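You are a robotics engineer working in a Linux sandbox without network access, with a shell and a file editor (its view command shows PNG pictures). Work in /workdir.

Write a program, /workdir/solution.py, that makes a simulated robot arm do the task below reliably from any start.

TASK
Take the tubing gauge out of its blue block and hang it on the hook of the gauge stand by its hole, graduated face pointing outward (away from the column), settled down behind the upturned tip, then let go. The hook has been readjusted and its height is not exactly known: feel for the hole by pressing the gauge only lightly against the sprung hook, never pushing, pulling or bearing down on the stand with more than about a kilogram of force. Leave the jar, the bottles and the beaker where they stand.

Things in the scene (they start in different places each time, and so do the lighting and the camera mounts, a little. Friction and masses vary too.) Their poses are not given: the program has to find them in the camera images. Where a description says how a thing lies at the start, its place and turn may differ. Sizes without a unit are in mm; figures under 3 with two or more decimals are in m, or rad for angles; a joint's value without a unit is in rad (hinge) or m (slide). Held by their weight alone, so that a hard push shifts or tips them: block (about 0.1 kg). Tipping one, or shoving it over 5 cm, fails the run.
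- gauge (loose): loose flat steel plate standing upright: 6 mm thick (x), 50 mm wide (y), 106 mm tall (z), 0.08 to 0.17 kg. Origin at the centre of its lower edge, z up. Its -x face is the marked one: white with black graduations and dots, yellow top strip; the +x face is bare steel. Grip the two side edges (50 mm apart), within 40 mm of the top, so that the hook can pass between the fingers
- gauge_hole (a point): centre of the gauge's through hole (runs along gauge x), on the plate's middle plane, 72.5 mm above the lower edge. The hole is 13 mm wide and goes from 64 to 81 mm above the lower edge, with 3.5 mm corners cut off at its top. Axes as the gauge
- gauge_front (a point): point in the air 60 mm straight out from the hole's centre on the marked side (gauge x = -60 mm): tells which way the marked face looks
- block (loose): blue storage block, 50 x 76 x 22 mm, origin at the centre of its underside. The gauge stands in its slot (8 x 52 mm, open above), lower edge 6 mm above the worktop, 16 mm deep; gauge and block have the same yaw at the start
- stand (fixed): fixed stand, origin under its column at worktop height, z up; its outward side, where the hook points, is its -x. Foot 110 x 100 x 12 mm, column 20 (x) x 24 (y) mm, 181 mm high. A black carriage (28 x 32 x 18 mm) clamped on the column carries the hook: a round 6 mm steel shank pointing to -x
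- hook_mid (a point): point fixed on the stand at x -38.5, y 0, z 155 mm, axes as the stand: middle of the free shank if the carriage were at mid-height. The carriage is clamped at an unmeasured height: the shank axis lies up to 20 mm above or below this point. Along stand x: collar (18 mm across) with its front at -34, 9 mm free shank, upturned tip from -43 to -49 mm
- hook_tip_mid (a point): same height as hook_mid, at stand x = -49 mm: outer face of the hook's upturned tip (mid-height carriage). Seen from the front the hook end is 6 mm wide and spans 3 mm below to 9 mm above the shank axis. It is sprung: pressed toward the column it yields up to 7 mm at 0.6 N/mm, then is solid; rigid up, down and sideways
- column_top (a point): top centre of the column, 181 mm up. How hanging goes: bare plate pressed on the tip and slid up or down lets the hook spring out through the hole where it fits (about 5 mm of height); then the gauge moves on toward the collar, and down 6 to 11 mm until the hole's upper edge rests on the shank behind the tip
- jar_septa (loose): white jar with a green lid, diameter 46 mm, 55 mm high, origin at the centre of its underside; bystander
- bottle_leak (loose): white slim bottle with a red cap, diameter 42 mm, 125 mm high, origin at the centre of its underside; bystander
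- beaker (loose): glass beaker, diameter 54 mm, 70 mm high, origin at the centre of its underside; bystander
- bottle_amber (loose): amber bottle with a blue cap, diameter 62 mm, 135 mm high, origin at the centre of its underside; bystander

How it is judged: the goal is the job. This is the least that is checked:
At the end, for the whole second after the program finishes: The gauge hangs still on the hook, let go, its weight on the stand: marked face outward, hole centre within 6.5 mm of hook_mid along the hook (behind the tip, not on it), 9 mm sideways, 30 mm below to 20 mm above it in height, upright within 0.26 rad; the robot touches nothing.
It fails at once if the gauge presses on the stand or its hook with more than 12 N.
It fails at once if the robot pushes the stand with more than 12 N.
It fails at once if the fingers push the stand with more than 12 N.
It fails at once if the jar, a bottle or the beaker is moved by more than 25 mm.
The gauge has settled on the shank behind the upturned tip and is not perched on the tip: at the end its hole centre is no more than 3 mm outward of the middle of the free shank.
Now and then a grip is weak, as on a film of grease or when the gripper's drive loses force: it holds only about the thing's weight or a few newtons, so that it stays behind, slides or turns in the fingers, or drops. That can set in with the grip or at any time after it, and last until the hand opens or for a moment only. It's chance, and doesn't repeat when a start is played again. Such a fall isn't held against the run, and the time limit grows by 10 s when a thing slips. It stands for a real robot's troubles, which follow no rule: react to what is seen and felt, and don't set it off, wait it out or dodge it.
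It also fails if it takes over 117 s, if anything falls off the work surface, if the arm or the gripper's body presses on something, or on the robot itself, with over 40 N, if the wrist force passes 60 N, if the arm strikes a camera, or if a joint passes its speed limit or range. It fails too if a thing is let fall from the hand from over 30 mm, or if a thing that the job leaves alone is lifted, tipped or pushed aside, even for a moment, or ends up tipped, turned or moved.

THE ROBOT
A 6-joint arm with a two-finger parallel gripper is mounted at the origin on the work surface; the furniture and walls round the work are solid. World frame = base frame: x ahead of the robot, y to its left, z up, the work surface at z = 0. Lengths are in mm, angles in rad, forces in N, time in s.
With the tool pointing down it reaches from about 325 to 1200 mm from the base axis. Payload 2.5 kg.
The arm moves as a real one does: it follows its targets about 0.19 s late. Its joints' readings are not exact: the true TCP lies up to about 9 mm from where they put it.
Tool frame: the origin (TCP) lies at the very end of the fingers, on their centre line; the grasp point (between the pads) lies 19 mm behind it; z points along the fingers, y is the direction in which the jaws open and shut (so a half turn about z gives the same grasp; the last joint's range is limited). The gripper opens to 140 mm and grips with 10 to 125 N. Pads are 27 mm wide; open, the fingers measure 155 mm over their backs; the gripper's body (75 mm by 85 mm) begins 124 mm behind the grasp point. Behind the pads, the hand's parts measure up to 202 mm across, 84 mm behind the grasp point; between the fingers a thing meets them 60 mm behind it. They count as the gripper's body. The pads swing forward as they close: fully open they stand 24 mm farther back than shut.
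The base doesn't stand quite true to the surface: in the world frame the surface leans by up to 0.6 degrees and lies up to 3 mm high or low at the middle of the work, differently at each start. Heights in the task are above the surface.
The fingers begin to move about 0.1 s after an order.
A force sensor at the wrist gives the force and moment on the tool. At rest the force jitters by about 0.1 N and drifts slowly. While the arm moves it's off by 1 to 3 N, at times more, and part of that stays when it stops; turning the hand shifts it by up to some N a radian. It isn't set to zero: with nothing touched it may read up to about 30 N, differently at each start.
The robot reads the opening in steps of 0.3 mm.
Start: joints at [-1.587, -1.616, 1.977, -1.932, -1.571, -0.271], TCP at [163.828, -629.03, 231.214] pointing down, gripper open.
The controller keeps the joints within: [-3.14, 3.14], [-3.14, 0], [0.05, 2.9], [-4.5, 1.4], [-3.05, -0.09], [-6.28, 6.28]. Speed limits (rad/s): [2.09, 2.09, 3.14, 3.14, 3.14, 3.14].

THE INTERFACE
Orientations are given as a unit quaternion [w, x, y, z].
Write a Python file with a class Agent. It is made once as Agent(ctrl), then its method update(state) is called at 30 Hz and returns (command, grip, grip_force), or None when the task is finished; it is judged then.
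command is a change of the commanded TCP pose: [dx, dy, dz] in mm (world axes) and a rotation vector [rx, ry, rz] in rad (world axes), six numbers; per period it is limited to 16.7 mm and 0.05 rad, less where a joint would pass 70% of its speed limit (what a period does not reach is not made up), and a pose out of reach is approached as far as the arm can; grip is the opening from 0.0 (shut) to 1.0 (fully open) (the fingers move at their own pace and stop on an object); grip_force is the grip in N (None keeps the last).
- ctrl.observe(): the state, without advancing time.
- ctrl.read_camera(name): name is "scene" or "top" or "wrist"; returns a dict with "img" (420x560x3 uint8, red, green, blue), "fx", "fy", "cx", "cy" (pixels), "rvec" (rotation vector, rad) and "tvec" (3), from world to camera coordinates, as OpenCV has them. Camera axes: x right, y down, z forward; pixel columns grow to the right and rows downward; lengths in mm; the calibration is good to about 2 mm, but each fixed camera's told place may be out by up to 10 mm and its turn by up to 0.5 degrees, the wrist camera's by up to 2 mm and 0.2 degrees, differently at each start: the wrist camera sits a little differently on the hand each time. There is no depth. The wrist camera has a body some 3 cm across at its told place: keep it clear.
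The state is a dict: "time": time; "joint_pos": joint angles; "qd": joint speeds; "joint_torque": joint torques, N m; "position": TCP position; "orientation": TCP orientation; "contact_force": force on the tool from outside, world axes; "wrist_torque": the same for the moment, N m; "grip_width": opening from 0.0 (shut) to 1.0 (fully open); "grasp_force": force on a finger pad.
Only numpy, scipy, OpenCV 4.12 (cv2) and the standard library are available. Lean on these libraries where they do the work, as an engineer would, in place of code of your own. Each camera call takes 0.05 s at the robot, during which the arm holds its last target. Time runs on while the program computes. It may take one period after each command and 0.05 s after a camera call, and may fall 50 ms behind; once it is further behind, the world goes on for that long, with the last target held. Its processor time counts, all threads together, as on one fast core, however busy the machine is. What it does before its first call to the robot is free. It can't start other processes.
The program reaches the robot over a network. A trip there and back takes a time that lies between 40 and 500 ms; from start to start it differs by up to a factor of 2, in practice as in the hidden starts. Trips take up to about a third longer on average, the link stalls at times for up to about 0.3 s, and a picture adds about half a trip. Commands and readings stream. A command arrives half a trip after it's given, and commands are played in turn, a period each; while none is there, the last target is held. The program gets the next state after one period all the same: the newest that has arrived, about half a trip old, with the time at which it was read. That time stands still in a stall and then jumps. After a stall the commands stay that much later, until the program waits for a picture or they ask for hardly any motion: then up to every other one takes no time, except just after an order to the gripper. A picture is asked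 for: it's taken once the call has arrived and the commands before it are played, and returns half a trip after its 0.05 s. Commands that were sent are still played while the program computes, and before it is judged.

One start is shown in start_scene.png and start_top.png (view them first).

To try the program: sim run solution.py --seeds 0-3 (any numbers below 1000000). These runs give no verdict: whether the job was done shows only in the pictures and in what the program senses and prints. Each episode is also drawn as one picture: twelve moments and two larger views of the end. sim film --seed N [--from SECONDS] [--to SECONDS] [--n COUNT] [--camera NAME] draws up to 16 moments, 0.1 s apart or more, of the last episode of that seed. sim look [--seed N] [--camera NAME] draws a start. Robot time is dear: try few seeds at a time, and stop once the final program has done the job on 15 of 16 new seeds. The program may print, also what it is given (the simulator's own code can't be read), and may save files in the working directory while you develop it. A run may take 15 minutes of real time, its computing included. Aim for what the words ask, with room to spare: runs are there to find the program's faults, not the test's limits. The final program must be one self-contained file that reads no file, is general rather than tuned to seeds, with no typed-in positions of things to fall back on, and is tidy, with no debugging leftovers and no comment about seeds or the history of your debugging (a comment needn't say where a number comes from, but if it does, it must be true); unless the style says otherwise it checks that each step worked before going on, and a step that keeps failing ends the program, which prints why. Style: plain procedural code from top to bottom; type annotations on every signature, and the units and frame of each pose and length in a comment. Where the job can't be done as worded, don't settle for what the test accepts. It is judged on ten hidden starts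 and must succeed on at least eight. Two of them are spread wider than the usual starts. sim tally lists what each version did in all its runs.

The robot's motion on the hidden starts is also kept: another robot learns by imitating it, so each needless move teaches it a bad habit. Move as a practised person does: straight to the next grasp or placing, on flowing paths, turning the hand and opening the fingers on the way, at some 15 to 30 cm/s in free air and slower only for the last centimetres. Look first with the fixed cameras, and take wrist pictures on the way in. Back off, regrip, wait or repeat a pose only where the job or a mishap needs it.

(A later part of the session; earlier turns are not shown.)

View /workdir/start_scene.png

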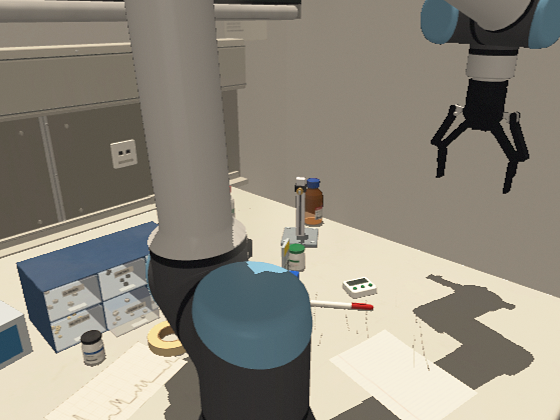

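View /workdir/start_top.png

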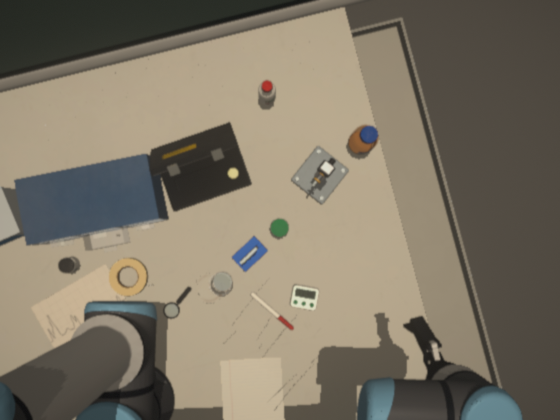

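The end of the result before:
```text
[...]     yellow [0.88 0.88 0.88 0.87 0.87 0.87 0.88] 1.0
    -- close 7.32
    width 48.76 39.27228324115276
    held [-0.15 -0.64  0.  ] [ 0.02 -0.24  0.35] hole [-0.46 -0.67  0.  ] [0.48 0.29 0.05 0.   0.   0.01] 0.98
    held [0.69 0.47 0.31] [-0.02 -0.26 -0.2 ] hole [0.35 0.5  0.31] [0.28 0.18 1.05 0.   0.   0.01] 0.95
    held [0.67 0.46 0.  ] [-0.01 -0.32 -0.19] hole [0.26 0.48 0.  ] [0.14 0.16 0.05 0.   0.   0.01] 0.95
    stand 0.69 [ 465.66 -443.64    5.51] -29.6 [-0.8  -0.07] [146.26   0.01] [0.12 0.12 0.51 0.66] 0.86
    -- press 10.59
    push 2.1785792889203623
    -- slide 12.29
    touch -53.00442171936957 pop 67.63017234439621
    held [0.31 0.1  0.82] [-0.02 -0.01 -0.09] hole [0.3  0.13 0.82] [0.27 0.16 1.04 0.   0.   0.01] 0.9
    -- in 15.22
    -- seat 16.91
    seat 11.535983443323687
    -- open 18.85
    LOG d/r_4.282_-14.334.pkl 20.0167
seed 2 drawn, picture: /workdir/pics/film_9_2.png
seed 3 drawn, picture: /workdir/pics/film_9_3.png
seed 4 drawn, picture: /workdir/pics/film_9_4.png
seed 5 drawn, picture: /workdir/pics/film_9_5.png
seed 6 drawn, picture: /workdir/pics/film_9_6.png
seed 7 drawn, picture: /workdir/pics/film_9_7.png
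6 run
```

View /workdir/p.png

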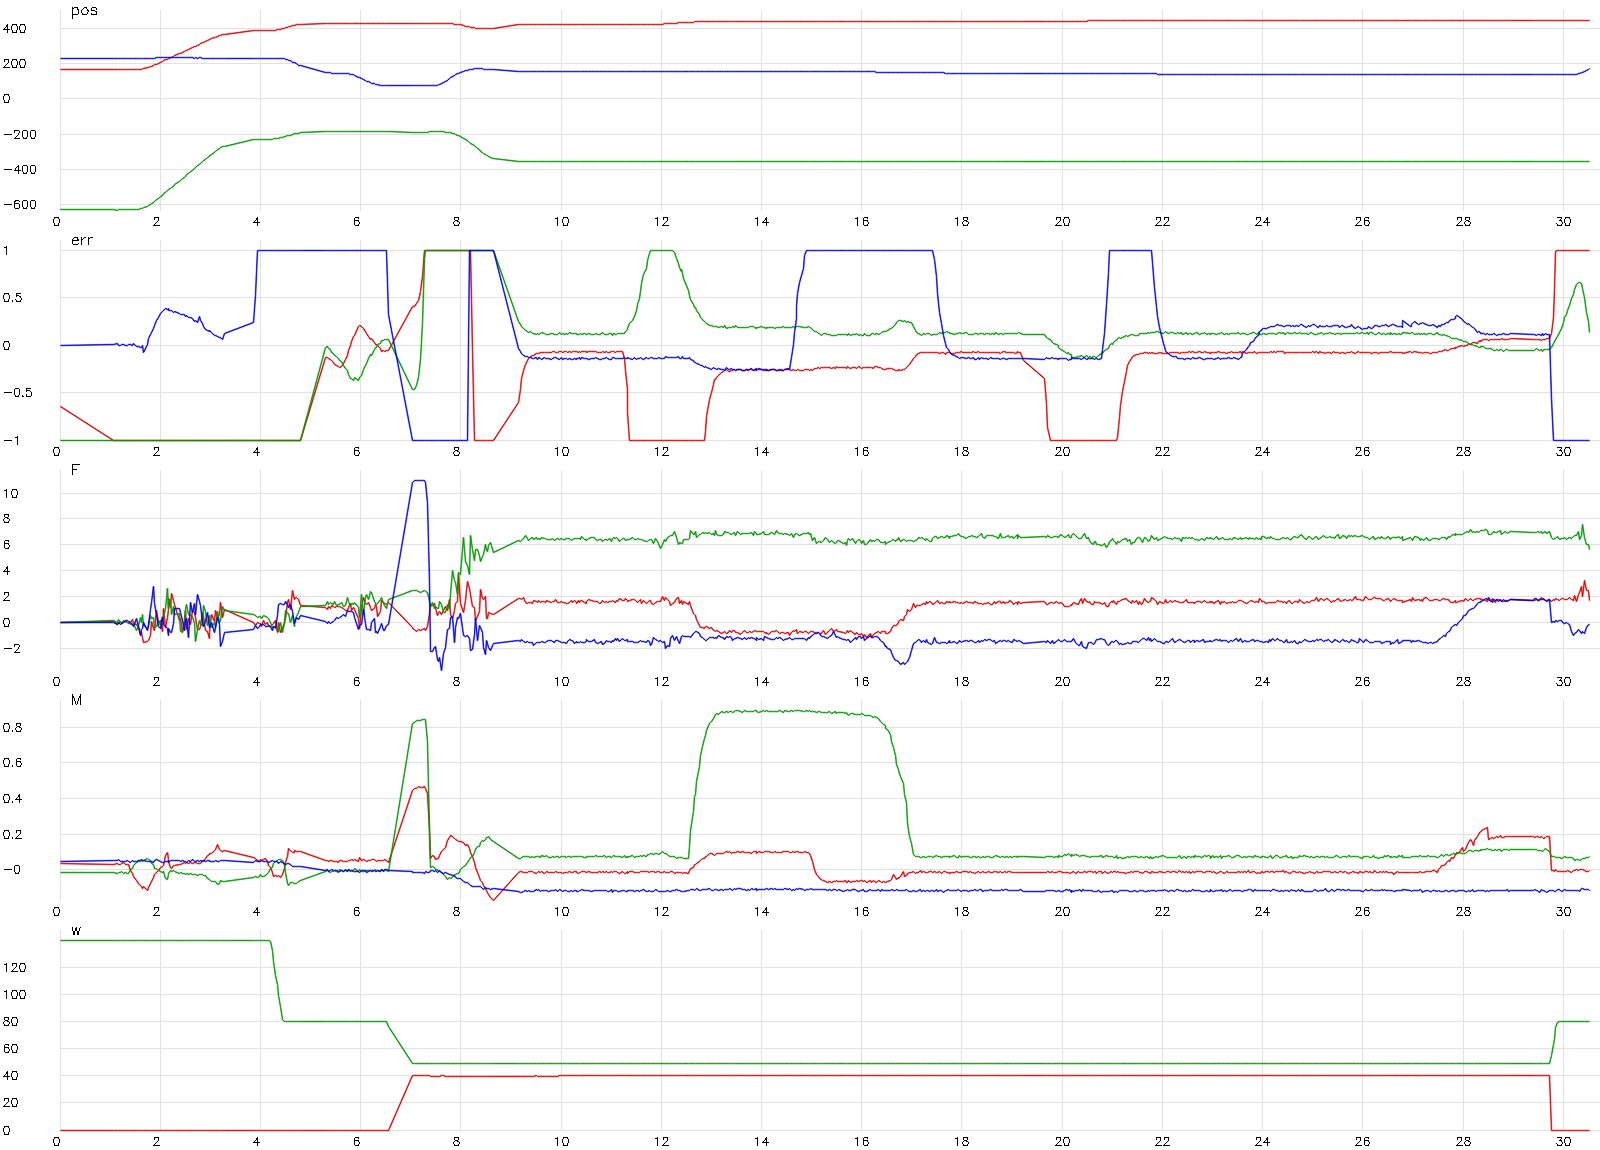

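```bash
cd /workdir; python3 view.py 6; python3 -c "
import pickle,numpy as np
L=pickle.load(open('d/s6.pkl','rb'))['log']
print([(round(l[0]['time'],2),round(l[0]['grasp_force'],1),round(l[0]['grip_width']*140,1)) for l in L if 6<l[0]['time']<9.5][::2])"
```

View /workdir/m.png

View /workdir/p.png

```text
[(6.02, 0.0, 80.0), (6.07, 0.0, 80.0), (6.14, 0.0, 80.0), (6.19, 0.0, 80.0), (6.28, 0.0, 80.0), (6.34, 0.0, 80.0), (6.83, 20.1, 49.3), (6.92, 19.8, 49.3), (6.97, 19.8, 49.3), (7.02, 19.8, 49.3), (7.12, 19.8, 49.3), (7.17, 19.6, 49.3), (7.25, 19.6, 49.3), (7.3, 19.6, 49.3), (7.38, 19.6, 49.3), (7.45, 19.6, 49.3), (7.51, 19.6, 49.3), (7.58, 19.6, 49.3), (7.6, 19.6, 49.3), (7.72, 19.6, 49.3), (7.78, 19.6, 49.3), (7.84, 19.6, 49.3), (7.9, 19.6, 49.3), (7.97, 19.6, 49.3), (8.03, 19.6, 49.3), (8.12, 19.6, 49.3), (8.17, 19.6, 49.3), (8.24, 19.6, 49.3), (8.32, 19.6, 49.3), (8.38, 19.6, 49.3), (8.43, 19.6, 49.3), (8.47, 19.6, 49.3), (8.58, 19.6, 49.3), (8.64, 19.6, 49.3), (8.71, 19.6, 49.3), (9.18, 19.6, 49.3), (9.26, 19.6, 49.3), (9.32, 19.6, 49.3), (9.38, 19.6, 49.3), (9.44, 19.6, 49.3)]
```

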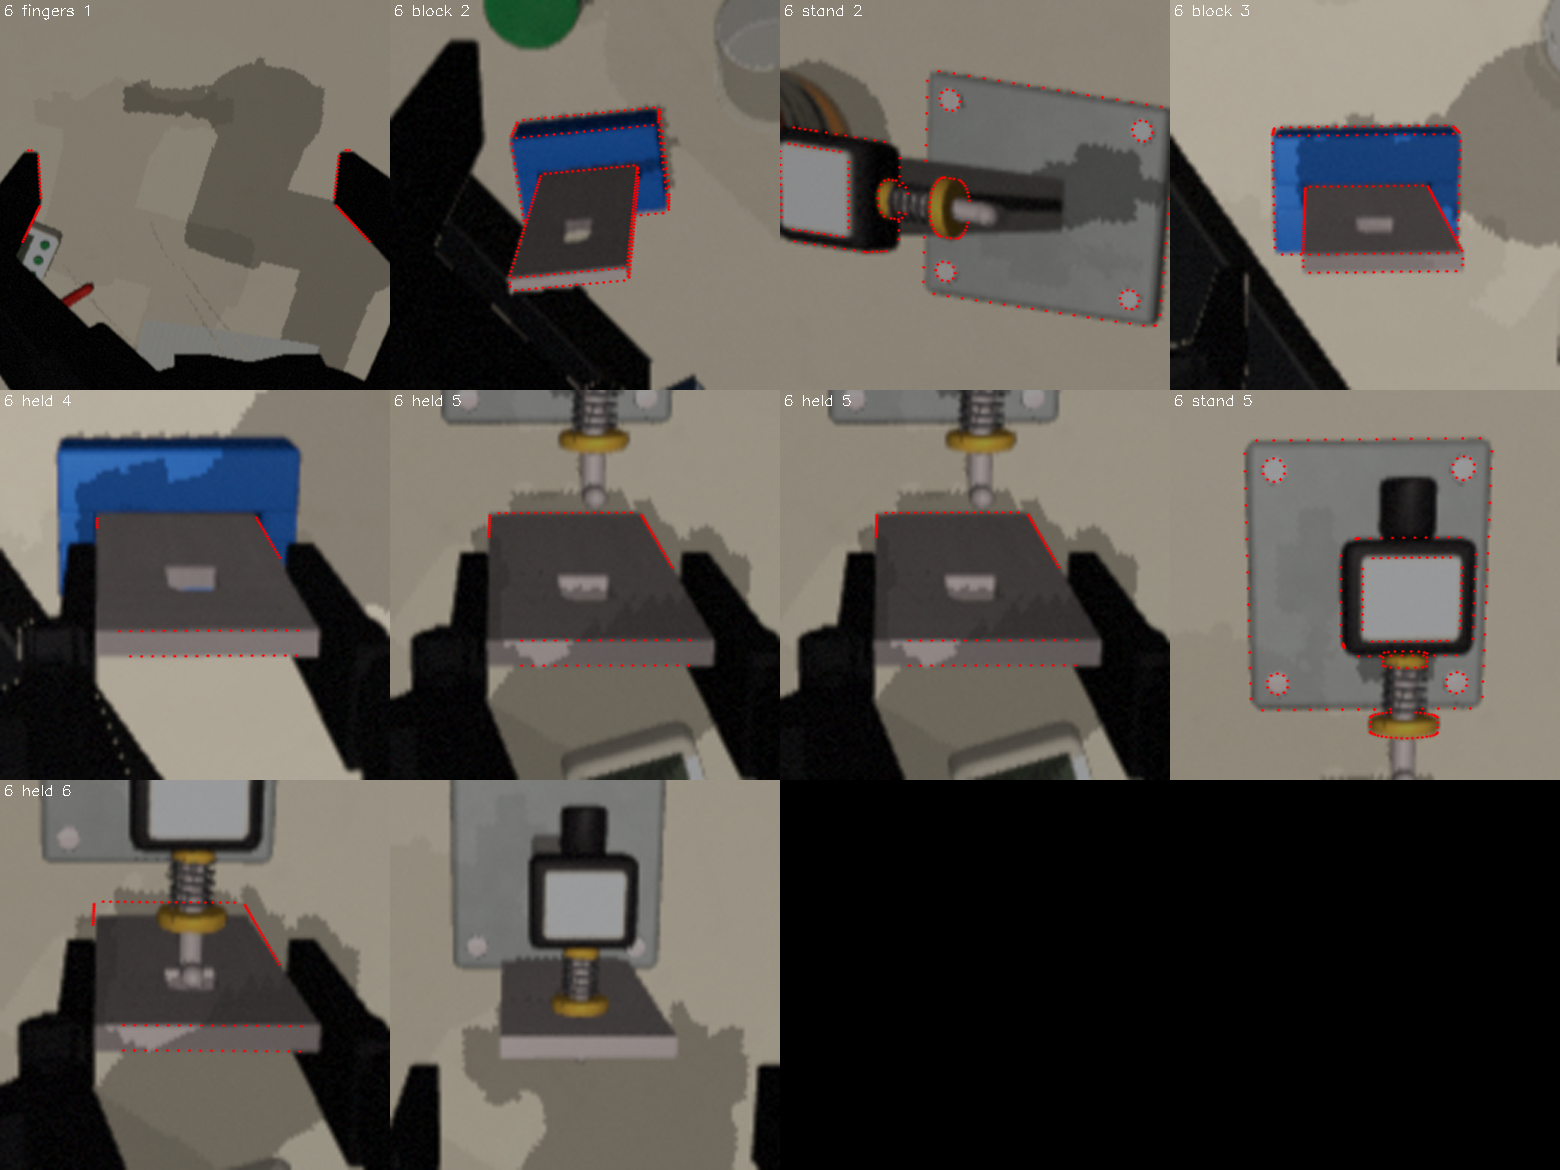

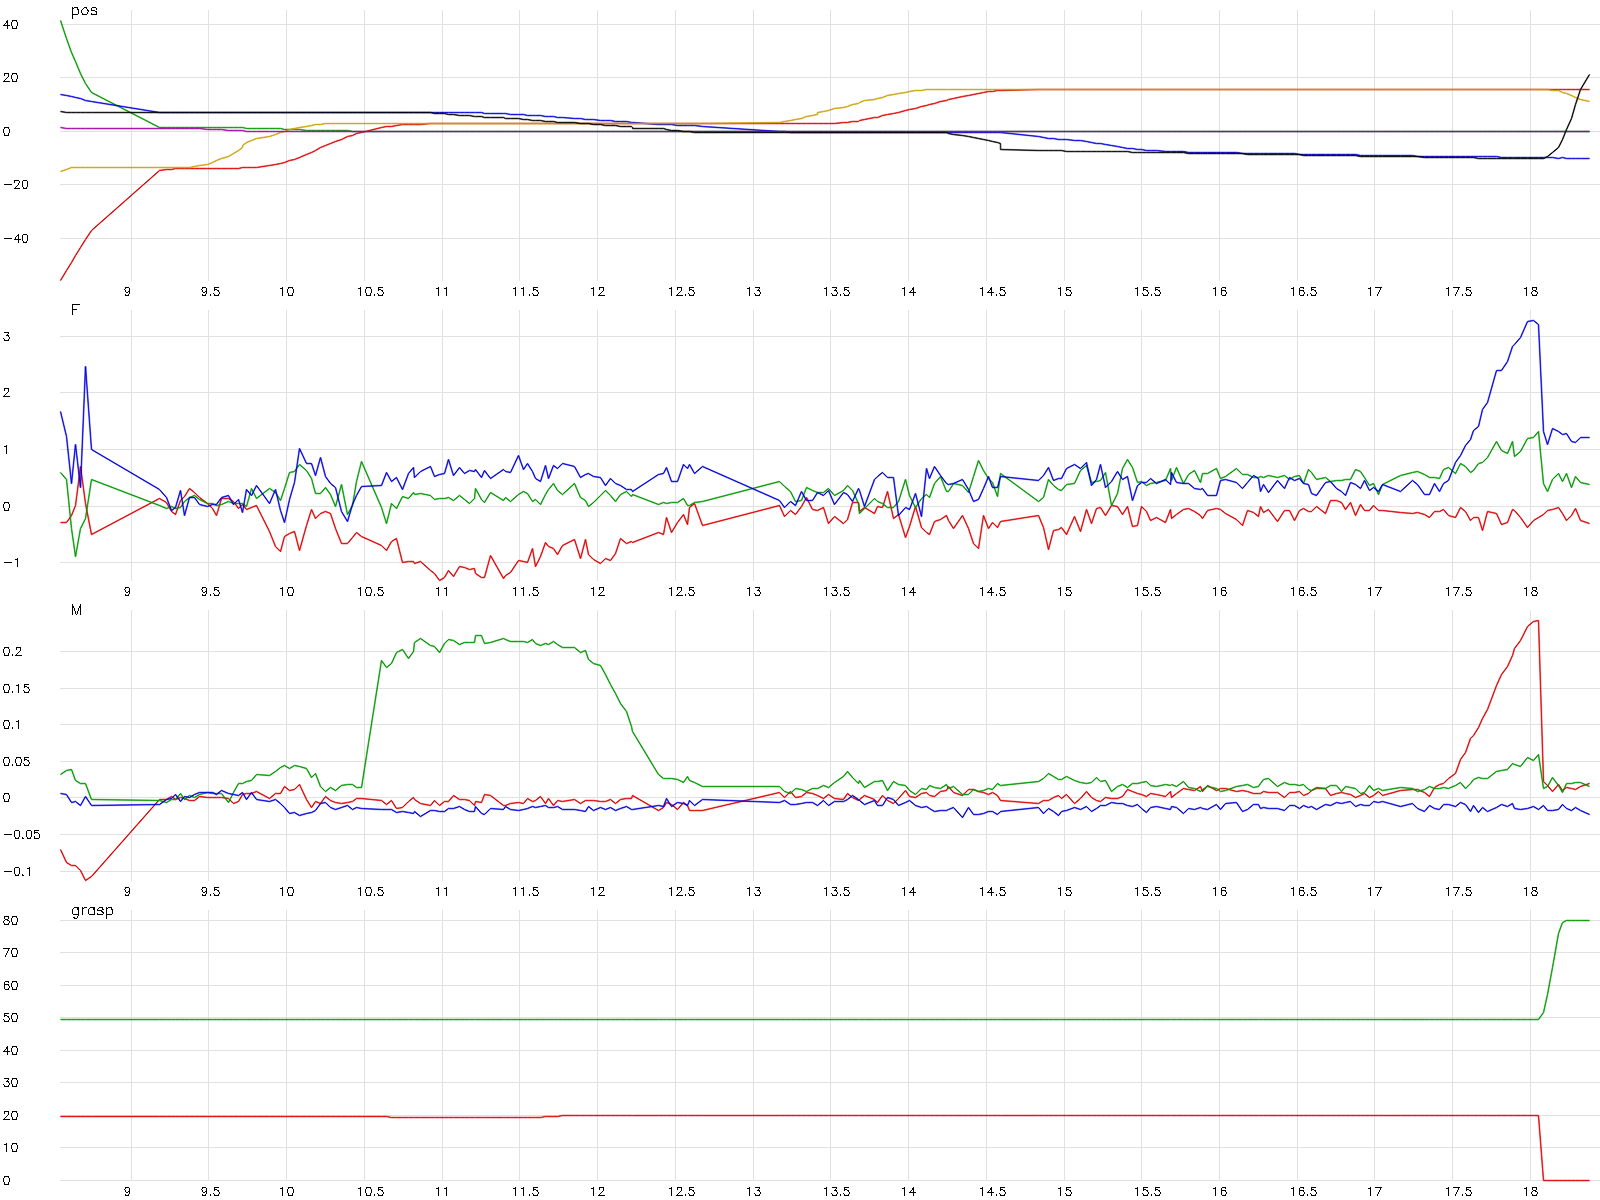

